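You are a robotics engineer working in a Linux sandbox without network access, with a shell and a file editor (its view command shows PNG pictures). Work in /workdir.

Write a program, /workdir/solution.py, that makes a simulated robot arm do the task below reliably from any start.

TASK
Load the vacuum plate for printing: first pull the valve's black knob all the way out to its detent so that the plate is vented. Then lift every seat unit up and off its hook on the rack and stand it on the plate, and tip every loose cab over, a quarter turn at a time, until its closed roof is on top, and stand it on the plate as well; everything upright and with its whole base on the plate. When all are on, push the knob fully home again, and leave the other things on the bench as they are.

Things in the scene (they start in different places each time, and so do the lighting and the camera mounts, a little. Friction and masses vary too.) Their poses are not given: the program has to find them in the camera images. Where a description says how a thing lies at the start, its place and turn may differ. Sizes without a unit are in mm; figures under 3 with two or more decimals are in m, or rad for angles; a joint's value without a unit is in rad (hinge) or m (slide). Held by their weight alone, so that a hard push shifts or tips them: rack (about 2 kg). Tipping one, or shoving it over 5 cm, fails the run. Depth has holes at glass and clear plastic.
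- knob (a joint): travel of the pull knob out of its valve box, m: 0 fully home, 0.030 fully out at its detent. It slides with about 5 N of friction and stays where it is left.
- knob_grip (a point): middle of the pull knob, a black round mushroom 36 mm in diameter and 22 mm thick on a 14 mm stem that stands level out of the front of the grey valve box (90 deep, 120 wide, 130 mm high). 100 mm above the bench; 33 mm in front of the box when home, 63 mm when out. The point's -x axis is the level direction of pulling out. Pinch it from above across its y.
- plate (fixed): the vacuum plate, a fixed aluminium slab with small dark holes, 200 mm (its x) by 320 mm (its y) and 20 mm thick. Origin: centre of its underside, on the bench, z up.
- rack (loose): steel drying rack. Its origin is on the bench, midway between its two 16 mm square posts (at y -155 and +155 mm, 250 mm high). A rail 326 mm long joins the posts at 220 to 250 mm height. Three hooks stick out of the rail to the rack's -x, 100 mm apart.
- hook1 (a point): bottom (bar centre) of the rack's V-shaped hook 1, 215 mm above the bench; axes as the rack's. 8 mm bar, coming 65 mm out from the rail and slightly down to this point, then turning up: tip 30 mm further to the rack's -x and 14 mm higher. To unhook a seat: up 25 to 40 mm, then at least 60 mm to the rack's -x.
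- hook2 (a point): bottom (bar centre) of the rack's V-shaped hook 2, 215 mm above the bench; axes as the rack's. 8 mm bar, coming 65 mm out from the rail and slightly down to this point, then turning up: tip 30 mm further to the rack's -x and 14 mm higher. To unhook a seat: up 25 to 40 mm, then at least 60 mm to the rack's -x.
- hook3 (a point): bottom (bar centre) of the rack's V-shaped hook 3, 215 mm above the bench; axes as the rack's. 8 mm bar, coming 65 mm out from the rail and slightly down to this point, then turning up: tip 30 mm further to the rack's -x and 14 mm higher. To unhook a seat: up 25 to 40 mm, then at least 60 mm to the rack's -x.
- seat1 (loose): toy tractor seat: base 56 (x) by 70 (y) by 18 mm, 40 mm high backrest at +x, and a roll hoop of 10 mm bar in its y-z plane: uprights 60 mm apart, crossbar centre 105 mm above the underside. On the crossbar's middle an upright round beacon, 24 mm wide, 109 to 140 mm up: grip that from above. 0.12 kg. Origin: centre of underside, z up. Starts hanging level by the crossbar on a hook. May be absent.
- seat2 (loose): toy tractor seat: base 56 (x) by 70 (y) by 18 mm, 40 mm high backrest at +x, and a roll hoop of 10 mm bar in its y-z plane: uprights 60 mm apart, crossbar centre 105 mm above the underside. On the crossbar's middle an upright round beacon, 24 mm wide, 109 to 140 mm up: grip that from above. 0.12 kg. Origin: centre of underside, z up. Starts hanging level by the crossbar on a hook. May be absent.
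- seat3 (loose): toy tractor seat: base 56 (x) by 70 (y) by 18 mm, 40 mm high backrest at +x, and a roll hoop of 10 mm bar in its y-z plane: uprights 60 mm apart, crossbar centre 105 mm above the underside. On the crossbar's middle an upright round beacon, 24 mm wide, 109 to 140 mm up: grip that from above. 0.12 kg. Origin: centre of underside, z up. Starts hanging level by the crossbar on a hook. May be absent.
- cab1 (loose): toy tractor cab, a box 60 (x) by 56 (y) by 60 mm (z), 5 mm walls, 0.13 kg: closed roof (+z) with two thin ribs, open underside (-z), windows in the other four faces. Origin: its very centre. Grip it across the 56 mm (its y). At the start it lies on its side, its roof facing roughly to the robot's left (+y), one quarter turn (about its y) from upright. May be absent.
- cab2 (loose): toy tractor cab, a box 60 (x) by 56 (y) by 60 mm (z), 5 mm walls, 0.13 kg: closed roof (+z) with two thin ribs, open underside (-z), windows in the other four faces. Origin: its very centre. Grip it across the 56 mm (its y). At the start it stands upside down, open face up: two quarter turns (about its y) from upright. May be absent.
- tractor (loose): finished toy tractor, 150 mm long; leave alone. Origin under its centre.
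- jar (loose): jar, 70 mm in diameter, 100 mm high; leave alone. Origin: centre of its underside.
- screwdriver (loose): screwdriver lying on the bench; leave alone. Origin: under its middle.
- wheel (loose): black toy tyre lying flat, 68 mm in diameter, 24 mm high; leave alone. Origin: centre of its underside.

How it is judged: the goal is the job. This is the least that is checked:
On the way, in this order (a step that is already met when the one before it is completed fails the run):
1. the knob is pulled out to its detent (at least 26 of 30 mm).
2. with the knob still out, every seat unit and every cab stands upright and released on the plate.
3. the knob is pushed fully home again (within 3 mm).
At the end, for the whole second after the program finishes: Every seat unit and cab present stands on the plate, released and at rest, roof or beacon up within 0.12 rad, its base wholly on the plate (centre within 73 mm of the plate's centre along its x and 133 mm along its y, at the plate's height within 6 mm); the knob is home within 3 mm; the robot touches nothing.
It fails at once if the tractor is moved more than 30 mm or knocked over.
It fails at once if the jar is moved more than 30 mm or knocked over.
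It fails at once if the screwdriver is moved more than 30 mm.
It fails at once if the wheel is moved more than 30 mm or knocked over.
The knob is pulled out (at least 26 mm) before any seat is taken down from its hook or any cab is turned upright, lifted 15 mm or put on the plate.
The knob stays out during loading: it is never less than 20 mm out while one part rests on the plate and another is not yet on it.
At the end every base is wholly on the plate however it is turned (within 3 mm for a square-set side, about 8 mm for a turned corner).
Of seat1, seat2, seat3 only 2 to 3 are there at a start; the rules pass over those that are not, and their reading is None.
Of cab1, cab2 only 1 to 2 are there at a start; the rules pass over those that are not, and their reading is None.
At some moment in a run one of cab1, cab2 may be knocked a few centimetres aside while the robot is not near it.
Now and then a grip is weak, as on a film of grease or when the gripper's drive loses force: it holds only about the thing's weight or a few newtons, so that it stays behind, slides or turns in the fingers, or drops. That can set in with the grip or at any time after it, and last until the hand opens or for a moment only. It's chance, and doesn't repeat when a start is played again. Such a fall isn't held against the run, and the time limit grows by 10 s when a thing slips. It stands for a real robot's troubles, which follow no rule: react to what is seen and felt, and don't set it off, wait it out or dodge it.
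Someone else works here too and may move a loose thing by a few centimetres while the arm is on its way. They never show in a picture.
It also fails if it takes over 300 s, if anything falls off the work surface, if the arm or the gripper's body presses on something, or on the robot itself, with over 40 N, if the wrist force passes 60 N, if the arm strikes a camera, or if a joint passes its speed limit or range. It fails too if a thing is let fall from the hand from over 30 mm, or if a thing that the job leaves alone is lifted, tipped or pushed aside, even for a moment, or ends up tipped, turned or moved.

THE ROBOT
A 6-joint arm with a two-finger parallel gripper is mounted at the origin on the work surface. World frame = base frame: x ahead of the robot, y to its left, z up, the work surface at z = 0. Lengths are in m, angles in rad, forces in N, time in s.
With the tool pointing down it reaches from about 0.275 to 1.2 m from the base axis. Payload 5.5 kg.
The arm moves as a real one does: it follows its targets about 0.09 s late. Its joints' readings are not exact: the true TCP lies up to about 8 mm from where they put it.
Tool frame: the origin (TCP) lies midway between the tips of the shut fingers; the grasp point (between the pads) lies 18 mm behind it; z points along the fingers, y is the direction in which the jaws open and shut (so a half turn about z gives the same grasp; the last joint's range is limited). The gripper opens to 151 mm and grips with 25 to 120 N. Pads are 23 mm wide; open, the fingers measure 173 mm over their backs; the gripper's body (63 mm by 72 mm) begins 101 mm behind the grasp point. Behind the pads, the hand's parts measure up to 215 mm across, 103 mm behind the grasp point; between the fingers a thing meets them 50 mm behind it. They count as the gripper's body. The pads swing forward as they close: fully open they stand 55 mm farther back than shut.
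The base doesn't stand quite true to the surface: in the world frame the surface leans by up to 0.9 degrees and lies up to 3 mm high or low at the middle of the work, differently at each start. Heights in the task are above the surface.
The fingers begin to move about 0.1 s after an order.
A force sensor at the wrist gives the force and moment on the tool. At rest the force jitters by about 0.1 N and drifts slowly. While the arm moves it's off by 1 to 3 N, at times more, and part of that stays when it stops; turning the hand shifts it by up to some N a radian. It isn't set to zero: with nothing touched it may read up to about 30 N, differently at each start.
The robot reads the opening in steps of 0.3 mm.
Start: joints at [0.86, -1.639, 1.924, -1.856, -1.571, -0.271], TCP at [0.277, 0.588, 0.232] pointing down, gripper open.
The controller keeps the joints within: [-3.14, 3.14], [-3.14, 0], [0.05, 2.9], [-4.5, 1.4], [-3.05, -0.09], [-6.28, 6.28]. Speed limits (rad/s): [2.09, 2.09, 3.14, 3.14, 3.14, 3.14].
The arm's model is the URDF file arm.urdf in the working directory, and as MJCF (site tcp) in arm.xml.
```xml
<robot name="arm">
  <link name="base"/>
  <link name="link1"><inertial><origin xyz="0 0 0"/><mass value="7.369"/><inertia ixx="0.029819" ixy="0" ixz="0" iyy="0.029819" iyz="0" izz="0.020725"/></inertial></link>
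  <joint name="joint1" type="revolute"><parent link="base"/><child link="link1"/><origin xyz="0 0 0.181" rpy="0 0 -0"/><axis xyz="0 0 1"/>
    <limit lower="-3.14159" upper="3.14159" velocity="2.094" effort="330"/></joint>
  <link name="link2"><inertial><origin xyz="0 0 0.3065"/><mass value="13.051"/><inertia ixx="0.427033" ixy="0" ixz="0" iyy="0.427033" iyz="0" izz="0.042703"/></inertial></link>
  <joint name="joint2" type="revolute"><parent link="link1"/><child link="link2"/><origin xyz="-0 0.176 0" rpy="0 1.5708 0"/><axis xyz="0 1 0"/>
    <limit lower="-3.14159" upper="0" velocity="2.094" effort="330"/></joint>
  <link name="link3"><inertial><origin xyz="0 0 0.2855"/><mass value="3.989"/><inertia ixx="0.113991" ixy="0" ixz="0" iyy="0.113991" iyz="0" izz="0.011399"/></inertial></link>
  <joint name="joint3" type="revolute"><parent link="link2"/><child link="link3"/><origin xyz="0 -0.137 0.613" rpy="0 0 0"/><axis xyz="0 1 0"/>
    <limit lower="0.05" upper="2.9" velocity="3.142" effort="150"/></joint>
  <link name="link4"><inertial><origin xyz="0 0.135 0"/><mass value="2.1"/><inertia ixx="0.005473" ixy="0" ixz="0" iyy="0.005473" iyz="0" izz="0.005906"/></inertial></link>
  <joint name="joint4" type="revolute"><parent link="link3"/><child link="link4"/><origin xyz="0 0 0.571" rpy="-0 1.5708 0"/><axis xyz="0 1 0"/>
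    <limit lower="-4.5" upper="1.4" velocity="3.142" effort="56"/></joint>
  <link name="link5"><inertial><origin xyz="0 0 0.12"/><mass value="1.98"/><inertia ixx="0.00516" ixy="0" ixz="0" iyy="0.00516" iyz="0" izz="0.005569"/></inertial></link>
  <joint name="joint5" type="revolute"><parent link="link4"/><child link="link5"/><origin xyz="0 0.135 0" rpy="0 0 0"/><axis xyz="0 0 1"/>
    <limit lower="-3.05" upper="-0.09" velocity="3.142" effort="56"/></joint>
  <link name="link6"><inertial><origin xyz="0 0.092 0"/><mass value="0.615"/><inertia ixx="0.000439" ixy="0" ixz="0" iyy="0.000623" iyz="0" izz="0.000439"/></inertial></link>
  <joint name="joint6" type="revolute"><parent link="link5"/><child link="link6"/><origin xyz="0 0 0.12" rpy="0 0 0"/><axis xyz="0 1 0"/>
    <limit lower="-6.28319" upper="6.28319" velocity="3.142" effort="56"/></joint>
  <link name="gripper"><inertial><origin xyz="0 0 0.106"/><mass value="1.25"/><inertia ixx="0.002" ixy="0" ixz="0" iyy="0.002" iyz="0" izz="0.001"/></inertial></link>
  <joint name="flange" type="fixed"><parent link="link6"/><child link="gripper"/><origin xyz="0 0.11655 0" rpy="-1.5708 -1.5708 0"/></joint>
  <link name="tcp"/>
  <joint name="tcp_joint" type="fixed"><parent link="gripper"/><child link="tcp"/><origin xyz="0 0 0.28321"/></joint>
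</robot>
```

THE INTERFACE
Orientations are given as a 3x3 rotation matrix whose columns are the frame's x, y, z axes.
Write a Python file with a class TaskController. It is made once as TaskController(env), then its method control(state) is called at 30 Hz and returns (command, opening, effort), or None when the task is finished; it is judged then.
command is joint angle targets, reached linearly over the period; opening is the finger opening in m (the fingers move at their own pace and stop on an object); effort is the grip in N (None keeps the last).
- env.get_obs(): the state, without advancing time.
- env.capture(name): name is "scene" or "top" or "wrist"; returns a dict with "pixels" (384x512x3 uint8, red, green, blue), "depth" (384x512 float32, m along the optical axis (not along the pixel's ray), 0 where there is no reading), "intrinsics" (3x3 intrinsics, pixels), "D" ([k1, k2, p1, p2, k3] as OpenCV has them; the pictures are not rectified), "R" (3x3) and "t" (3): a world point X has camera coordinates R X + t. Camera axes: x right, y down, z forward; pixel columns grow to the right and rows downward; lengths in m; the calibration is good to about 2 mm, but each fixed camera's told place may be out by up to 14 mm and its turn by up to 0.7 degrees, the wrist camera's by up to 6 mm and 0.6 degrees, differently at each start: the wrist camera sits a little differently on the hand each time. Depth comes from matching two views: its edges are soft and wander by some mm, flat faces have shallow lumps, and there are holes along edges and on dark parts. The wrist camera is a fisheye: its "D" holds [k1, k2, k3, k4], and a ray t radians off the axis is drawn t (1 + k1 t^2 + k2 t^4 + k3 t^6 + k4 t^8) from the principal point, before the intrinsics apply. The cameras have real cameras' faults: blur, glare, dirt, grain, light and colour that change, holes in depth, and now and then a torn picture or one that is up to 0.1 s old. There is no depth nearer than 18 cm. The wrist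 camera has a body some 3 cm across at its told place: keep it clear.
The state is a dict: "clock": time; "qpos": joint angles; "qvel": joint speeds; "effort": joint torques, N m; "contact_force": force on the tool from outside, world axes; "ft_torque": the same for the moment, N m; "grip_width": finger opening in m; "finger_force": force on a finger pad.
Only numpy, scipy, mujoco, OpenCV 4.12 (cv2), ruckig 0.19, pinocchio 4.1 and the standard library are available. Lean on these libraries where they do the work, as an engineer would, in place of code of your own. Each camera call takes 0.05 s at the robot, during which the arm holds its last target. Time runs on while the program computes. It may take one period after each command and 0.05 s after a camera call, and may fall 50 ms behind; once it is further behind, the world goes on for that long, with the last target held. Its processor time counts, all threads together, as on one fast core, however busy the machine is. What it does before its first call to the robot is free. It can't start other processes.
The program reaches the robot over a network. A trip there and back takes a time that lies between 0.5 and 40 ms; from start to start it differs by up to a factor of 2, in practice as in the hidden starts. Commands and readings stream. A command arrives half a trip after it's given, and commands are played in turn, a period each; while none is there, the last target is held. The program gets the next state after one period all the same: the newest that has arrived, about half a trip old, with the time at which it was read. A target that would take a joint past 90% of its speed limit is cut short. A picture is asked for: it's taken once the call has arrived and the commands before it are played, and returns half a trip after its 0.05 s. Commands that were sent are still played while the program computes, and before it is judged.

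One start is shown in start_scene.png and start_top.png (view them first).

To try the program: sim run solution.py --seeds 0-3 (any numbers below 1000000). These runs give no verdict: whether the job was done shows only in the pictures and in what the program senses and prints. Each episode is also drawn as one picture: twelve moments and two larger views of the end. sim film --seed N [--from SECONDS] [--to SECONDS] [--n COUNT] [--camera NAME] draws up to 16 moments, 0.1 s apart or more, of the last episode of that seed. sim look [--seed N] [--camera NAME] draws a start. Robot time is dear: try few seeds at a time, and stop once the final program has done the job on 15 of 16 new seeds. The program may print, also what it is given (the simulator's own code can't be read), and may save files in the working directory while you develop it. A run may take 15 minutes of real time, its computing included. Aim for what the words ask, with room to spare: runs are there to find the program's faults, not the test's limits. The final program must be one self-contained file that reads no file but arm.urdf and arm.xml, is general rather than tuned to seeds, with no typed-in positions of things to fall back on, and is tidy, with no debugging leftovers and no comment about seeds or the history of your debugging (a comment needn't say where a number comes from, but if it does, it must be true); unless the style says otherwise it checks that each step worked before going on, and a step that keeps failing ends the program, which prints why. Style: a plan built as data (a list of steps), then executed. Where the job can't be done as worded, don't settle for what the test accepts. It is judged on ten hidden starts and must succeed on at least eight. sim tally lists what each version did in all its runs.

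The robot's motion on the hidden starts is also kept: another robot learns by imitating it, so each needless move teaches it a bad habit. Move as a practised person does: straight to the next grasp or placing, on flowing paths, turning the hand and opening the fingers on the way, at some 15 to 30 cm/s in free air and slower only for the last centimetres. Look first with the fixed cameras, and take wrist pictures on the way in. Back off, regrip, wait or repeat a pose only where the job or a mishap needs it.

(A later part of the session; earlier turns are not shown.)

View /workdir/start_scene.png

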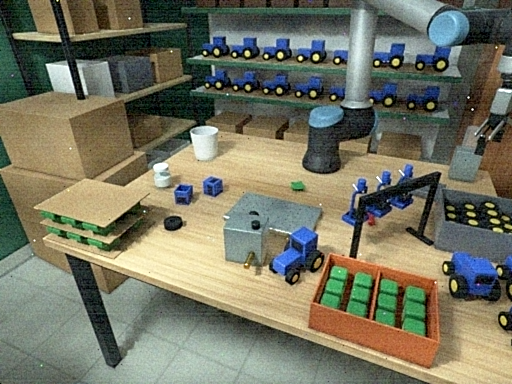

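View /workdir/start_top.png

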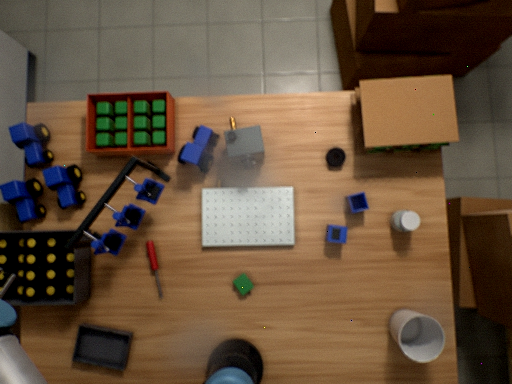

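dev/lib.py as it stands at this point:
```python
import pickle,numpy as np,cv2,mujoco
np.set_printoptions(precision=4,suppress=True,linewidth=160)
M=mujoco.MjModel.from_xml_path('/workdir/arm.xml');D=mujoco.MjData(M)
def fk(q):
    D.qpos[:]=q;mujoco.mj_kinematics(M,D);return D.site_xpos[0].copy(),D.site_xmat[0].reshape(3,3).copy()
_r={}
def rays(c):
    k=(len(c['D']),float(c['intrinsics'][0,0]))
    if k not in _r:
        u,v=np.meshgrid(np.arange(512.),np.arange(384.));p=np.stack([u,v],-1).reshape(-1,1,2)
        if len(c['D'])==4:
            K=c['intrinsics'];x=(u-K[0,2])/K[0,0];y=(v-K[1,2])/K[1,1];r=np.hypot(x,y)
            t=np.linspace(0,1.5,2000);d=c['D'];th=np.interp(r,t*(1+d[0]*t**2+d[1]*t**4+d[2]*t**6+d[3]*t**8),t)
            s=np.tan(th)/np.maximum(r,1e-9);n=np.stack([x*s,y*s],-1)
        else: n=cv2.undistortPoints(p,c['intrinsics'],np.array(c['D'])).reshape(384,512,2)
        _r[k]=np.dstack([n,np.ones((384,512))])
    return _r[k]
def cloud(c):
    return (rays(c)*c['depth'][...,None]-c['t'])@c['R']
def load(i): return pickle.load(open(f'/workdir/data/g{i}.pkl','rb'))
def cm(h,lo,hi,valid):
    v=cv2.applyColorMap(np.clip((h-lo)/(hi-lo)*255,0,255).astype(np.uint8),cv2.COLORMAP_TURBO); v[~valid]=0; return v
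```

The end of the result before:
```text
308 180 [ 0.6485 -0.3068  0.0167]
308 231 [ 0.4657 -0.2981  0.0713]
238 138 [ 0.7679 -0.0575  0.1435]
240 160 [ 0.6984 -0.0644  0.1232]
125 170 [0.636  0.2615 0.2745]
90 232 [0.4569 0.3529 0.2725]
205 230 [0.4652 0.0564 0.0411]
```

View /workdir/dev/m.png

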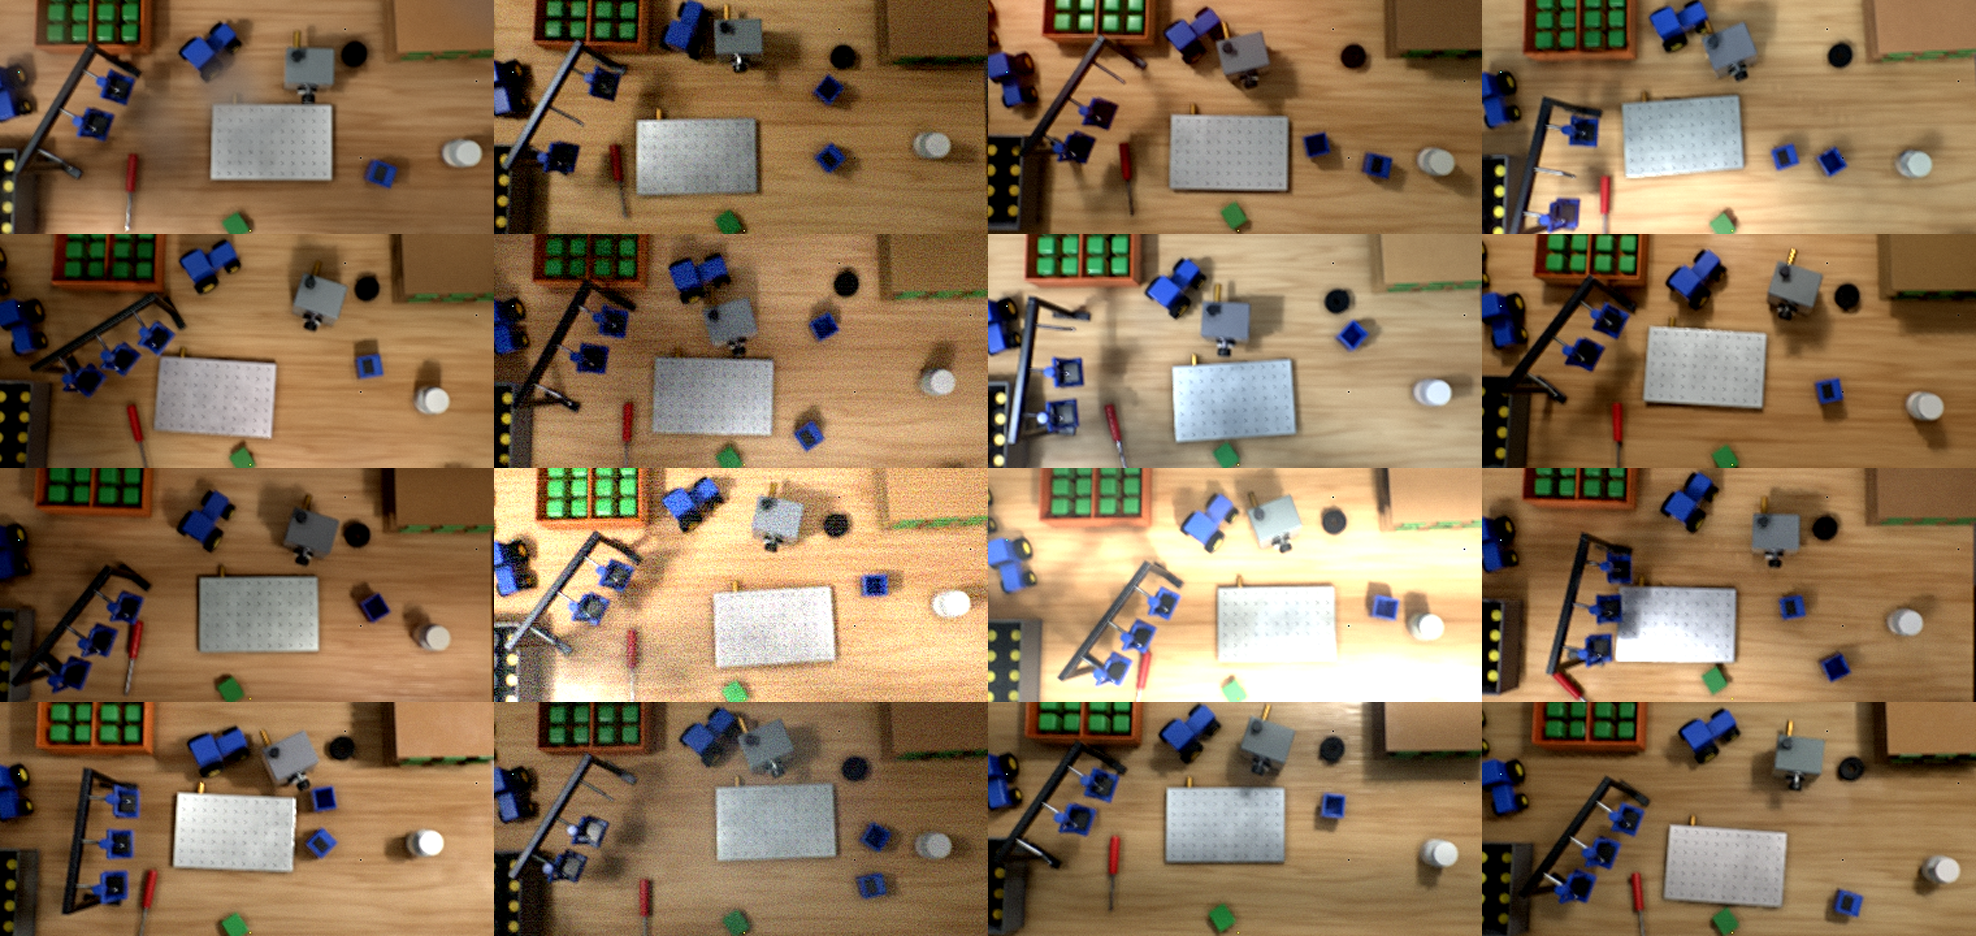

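```bash
cd /workdir; cat > dev/fly.py <<'E'
import pickle,numpy as np,mujoco,time
from scipy.spatial.transform import Rotation as Ro
M=mujoco.MjModel.from_xml_path('arm.xml');D=mujoco.MjData(M)
def rot(yaw,p): return Ro.from_euler('ZY',[yaw,p]).as_matrix()@np.diag([1,-1,-1.])
def ik(p,R,q):
    q=q.copy();J=np.zeros((6,6))
    for _ in range(8):
        D.qpos[:]=q;mujoco.mj_kinematics(M,D);mujoco.mj_comPos(M,D);mujoco.mj_jacSite(M,D,J[:3],J[3:],0)
        e=np.r_[p-D.site_xpos[0],Ro.from_matrix(R@D.site_xmat[0].reshape(3,3).T).as_rotvec()]
        q+=np.linalg.solve(J,e)
    return q
class TaskController:
    def __init__(s,env): s.env=env;s.g=None;s.out=[];s.log=[]
    def run(s):
        s.q=s.st['qpos'].copy();cur=np.array([.2767,.5881,.232,np.arctan2(.9049,.4257),0,.151])
        W=[([.28,.55,.36,1.0,0,.07],0),([.45,.35,.38,.3,0,.055],1),([.45,.35,.31,1.1,0,.055],1),([.60,.25,.33,1.1-3.14,0,.055],1),
           ([.68,-.06,.22,0,0,.07],1),([.68,-.06,.17,0,0,.036],1),([.62,-.06,.22,0,0,.0],1),
           ([.645,-.30,.14,0,0,.085],1),([.47,-.30,.14,0,0,.085],1),
           ([.47,-.23,.11,1.57,-.785,.085],1),([.47,-.23,.11,-1.57,.785,.085],1),([.47,-.05,.14,-1.57,.785,.056],1),([.47,.0,.14,0,0,.024],1),([.47,.0,.14,0,0,.12],1)]
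        for w,cap in W:
            w=np.array(w);d=w-cur;n=int(30*max(np.linalg.norm(d[:3])/.2,abs(d[3])/.9,abs(d[4])/.5,.8))
            for i in range(1,n+10):
                u=min(i/n,1);x=cur+d*u**3*(10-15*u+6*u*u);s.q=ik(x[:3],rot(x[3],x[4]),s.q)
                yield s.q,w[5],40
            cur=w
            if cap:
                t0=s.env.get_obs()['clock'];c=s.env.capture('wrist');c['st']=s.env.get_obs();s.out.append(c);print(round(c['st']['clock']-t0,3),c['st']['grip_width'],c['st']['finger_force'],c['st']['contact_force'])
        pickle.dump((s.out,s.log),open('data/fly.pkl','wb'))
    def control(s,st):
        s.st=st;s.log.append(st)
        if s.g is None:s.g=s.run()
        return next(s.g,None)
E
sim run dev/fly.py --seeds 2; cat > dev/v4.py <<'E'
from lib import *
o,log=pickle.load(open('data/fly.pkl','rb'))
def pair(c):
    P=cloud(c);h=P[...,2];hi=.28 if np.percentile(h[:260,130:380][c['depth'][:260,130:380]>0],97)>.2 else .15
    return np.vstack([cv2.resize(x[70:290,110:410],None,fx=2,fy=2,interpolation=cv2.INTER_CUBIC) for x in (c['pixels'][...,::-1],cm(h,-.01,hi,c['depth']>0))])
for k in range(4): cv2.imwrite(f'dev/f{k}.png',np.hstack([pair(c) for c in o[3*k:3*k+3+(k==3)]]))
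E
python3 dev/v4.py
```

View /workdir/dev/f0.png

View /workdir/dev/f1.png

View /workdir/dev/f2.png

View /workdir/dev/f3.png

```text
seed 2: ran (27.39 s)
  peaks (forces smoothed over 0.04 s; joint_speed as a share of its limit): {'wrist_N': 2.36, 'joint_speed': 0.76}; upsets: ['cab1 was moved 19 mm at 14.8 s']
  printed:
    0.058 0.054901000000000005 0.0 [-0.71887203 -2.3932496  -7.65776207]
    0.067 0.054901000000000005 0.0 [-0.21140204 -2.04710784 -7.35159134]
    0.058 0.054901000000000005 0.0 [-1.94515012 -0.73752931 -7.37450212]
    0.067 0.070081 0.0 [-1.08333602 -2.40232167 -7.61654486]
    0.058 0.03592600000000001 0.0 [-1.33829412 -2.35036307 -7.03856626]
    0.067 0.0 0.0 [-1.00413007 -2.47703329 -7.55990911]
    0.058 0.08500800000000001 0.0 [-0.93907994 -2.39269052 -7.50650424]
    0.067 0.08500800000000001 0.0 [-1.0648513  -2.05871528 -7.13770969]
    0.058 0.08500800000000001 0.0 [-0.23569553 -1.82245337 -7.57371169]
    0.067 0.08500800000000001 0.0 [-2.22114391 -1.51709522 -7.60164647]
    0.067 0.055913000000000004 0.0 [-1.86996309 -1.99858406 -7.74112128]
    0.067 0.024035 0.0 [-0.94675357 -2.71271919 -7.09827971]
    0.067 0.11992200000000001 0.0 [-1.16031378 -2.97907024 -7.05451393]
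seed 2 drawn, picture: /workdir/pics/film_17_2.png
1 run
```

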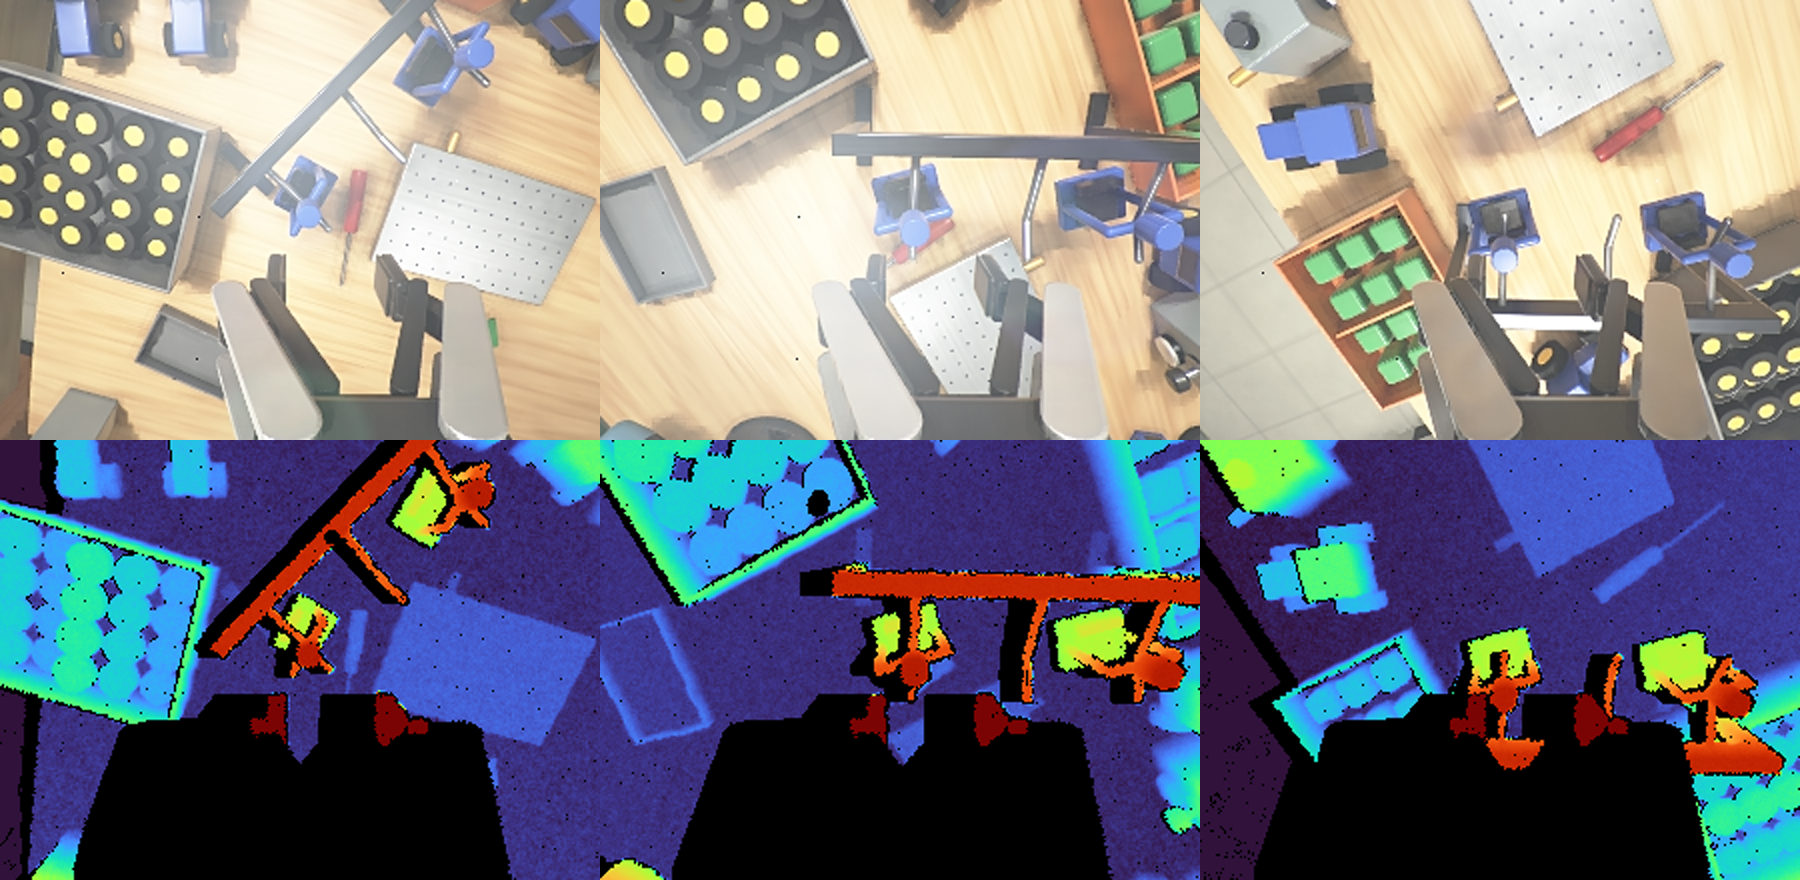

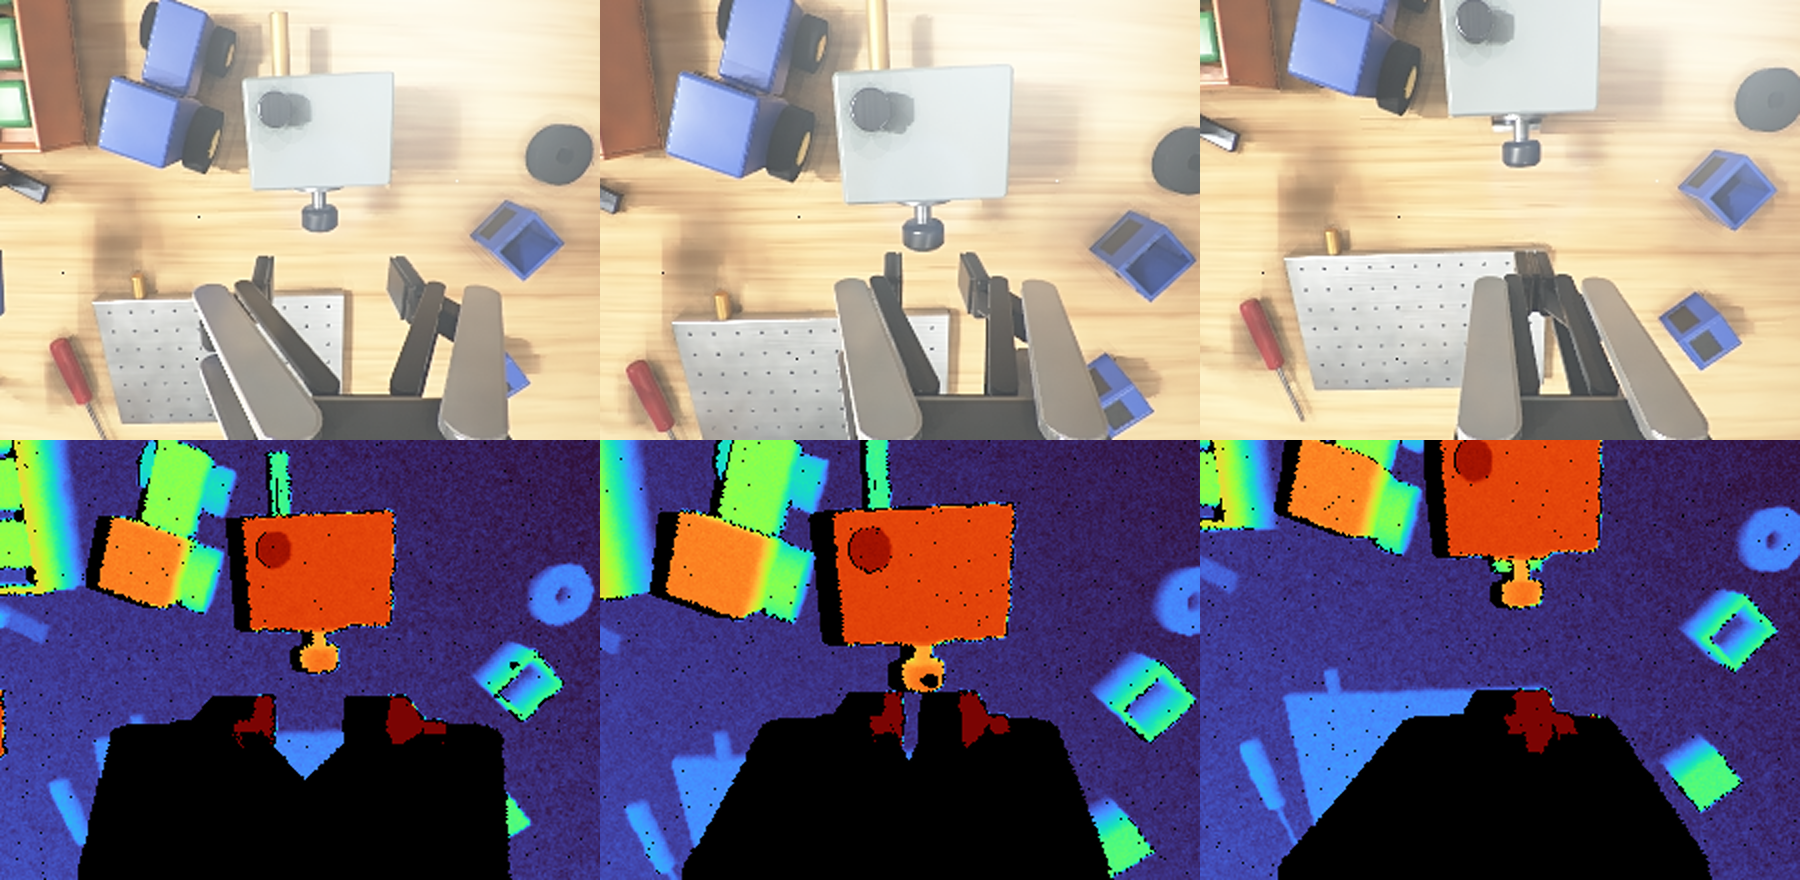

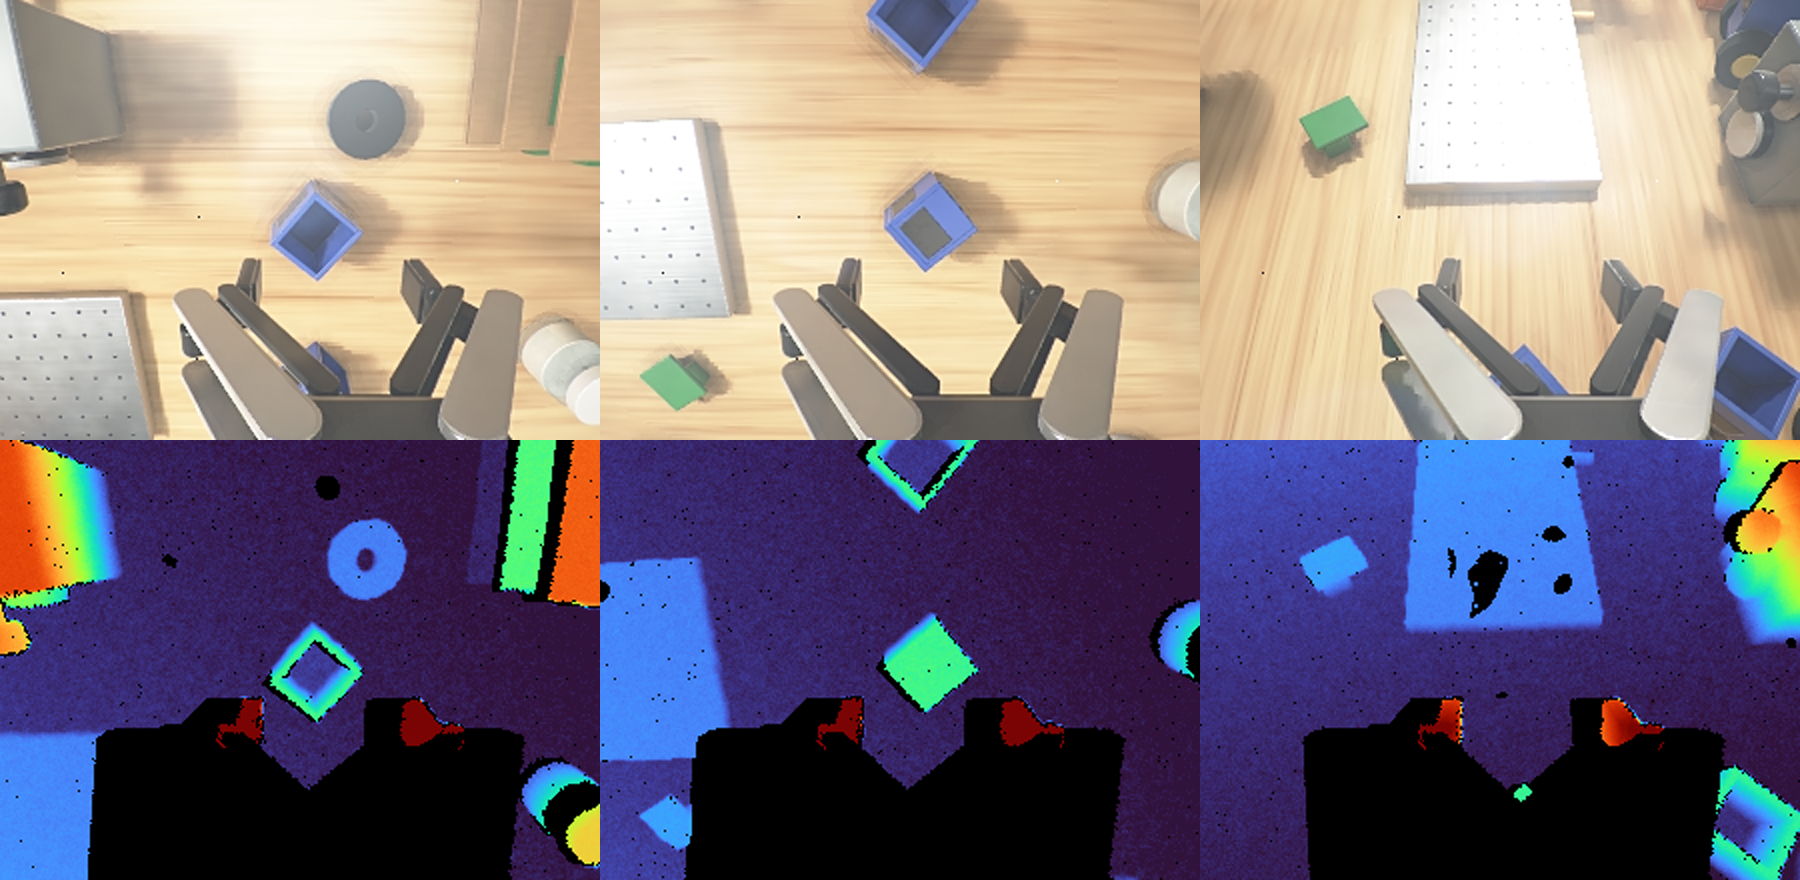

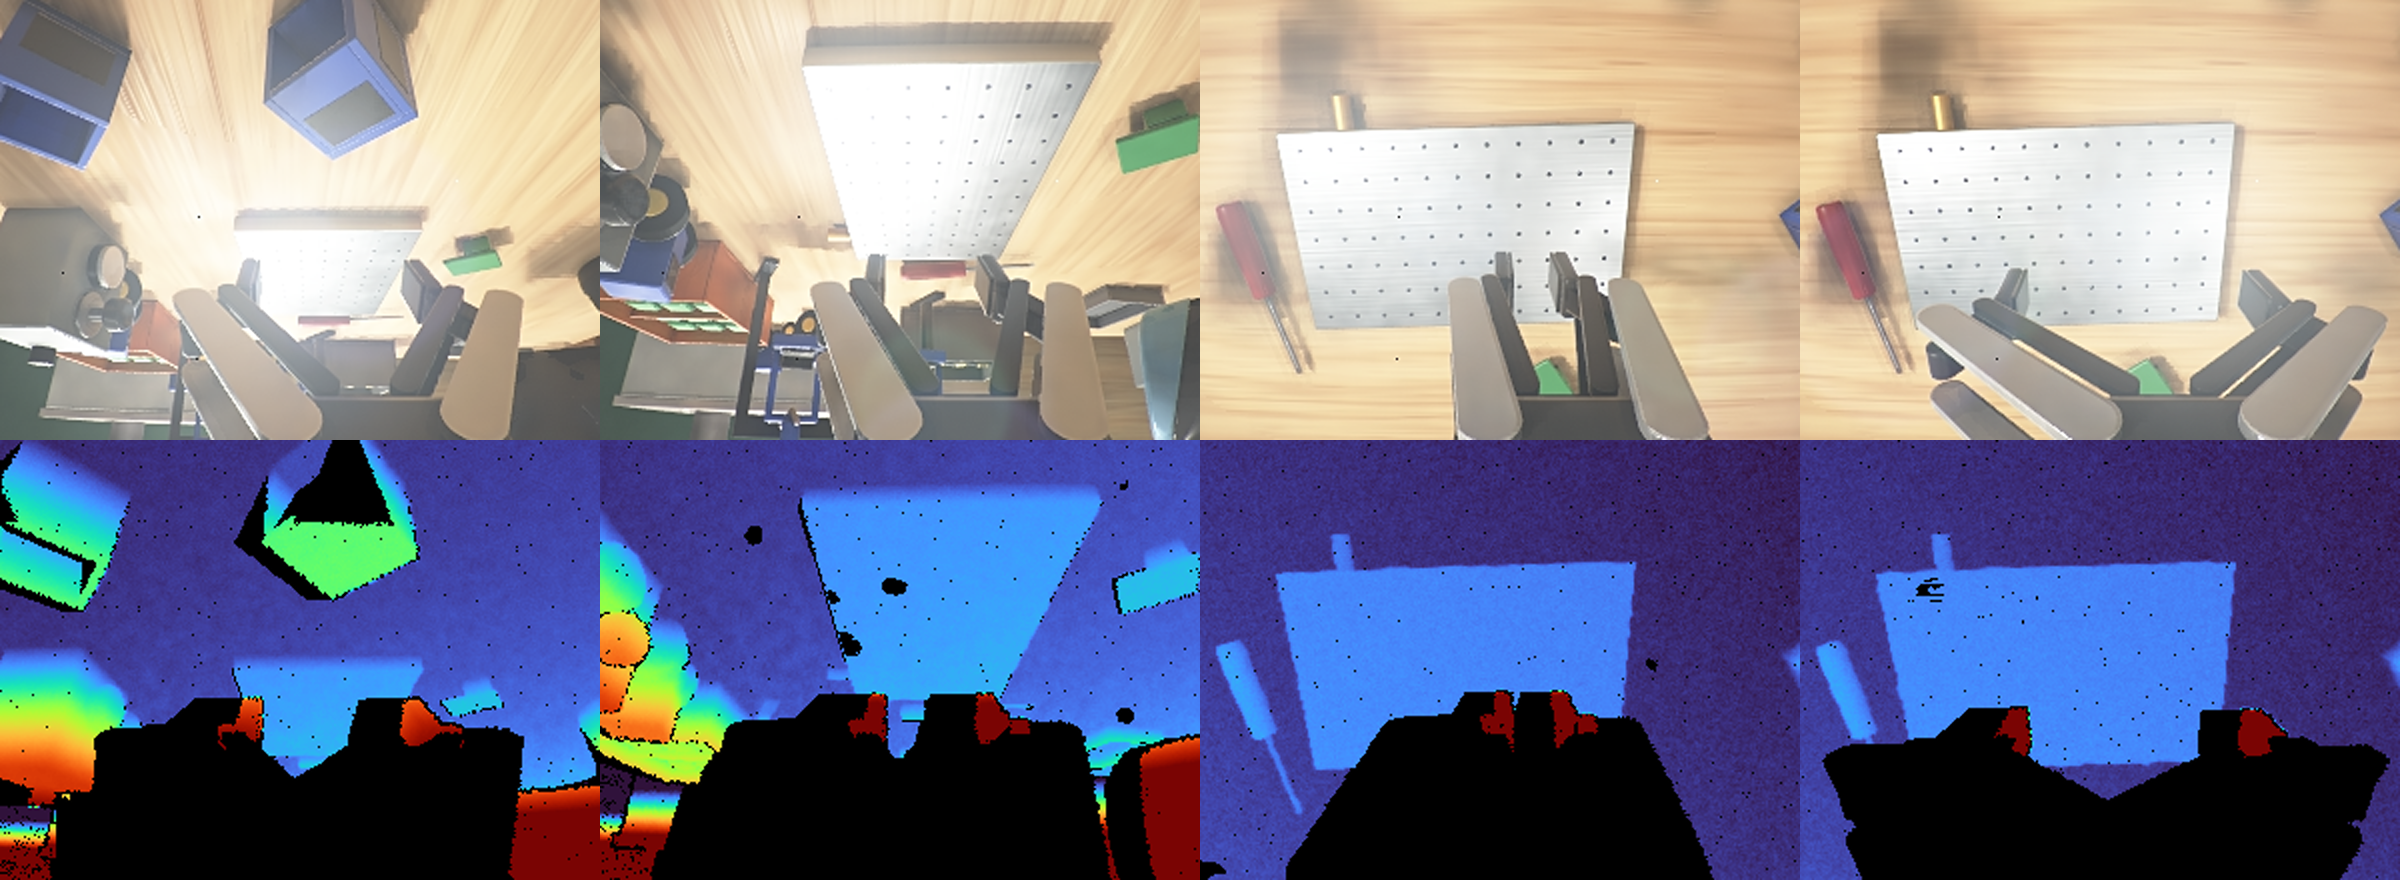

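```bash
cd /workdir; cat > dev/v5.py <<'E'
from lib import *
o,log=pickle.load(open('data/fly.pkl','rb'))
def scat(P,ij,c,sc=5,n=400,col=None):
    im=np.full((n,n,3),255,np.uint8)
    for k in range(-10,11):
        v=int(n/2+k*10*sc);cv2.line(im,(v,0),(v,n),(225,)*3 if k else (150,)*3);cv2.line(im,(0,v),(n,v),(225,)*3 if k else (150,)*3)
    for a,p in enumerate(P):
        cv2.circle(im,(int(n/2+(p[ij[0]]-c[0])*1000*sc),int(n/2-(p[ij[1]]-c[1])*1000*sc)),1,(0,0,0) if col is None else tuple(int(x) for x in col[a]),-1)
    return im
if __name__=='__main__':
  rows=[]
  for c in [o[0],o[3],o[4],o[6],o[11],o[12]]:
    p,R=fk(c['st']['qpos']);P=(cloud(c)[c['depth']>0]-p)@R;w=c['st']['grip_width']
    m=(abs(P[:,0])<.03)&(abs(abs(P[:,1])-w/2)<.03)&(P[:,2]<.01);P=P[m]
    L=P[P[:,1]<0];Rr=P[P[:,1]>0]
    print(w,len(L),len(Rr),np.percentile(L[:,2],97),np.percentile(Rr[:,2],97))
    rows.append(np.vstack([scat(Rr,(1,2),(w/2,-.02),4,320),scat(Rr,(0,2),(0,-.02),4,320),scat(L,(1,2),(-w/2,-.02),4,320),scat(L,(0,2),(0,-.02),4,320)]))
  cv2.imwrite('dev/m.png',np.hstack(rows))
  ims=[cv2.resize(c['pixels'][185:245,210:350,::-1],None,fx=6,fy=6,interpolation=cv2.INTER_CUBIC) for c in (o[3],o[6],o[11],o[4])]
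  cv2.imwrite('dev/m2.png',np.vstack([np.hstack(ims[:2]),np.hstack(ims[2:])]))
  print([ (round(s['clock'],2),round(s['grip_width'],4)) for s in log[:30]])
E
python3 dev/v5.py
```

View /workdir/dev/m.png

View /workdir/dev/m2.png

View /workdir/pics/film_17_2.png

```text
0.054901000000000005 230 360 -0.006783582766677517 -0.010429269193342191
0.070081 237 375 -0.012063400398763751 -0.011596462425982593
0.03592600000000001 239 349 -0.008250101172696823 -0.009329698058555
0.08500800000000001 247 370 -0.0047589103443955 -0.017092519548635745
0.024035 253 319 -0.00935221689383622 -0.007947705246539058
0.11992200000000001 230 355 -0.026736813981158524 -0.02953763707735534
[(0.0, 0.1508), (0.03, 0.1508), (0.07, 0.1508), (0.1, 0.1508), (0.13, 0.1488), (0.17, 0.1455), (0.2, 0.1417), (0.23, 0.1376), (0.27, 0.1331), (0.3, 0.1283), (0.33, 0.123), (0.37, 0.1174), (0.4, 0.1113), (0.43, 0.105), (0.47, 0.0982), (0.5, 0.0913), (0.53, 0.0848), (0.57, 0.0792), (0.6, 0.0739), (0.63, 0.0703), (0.67, 0.0701), (0.7, 0.0701), (0.73, 0.0701), (0.77, 0.0701), (0.8, 0.0701), (0.83, 0.0701), (0.87, 0.0701), (0.9, 0.0701), (0.93, 0.0701), (0.97, 0.0701)]
```

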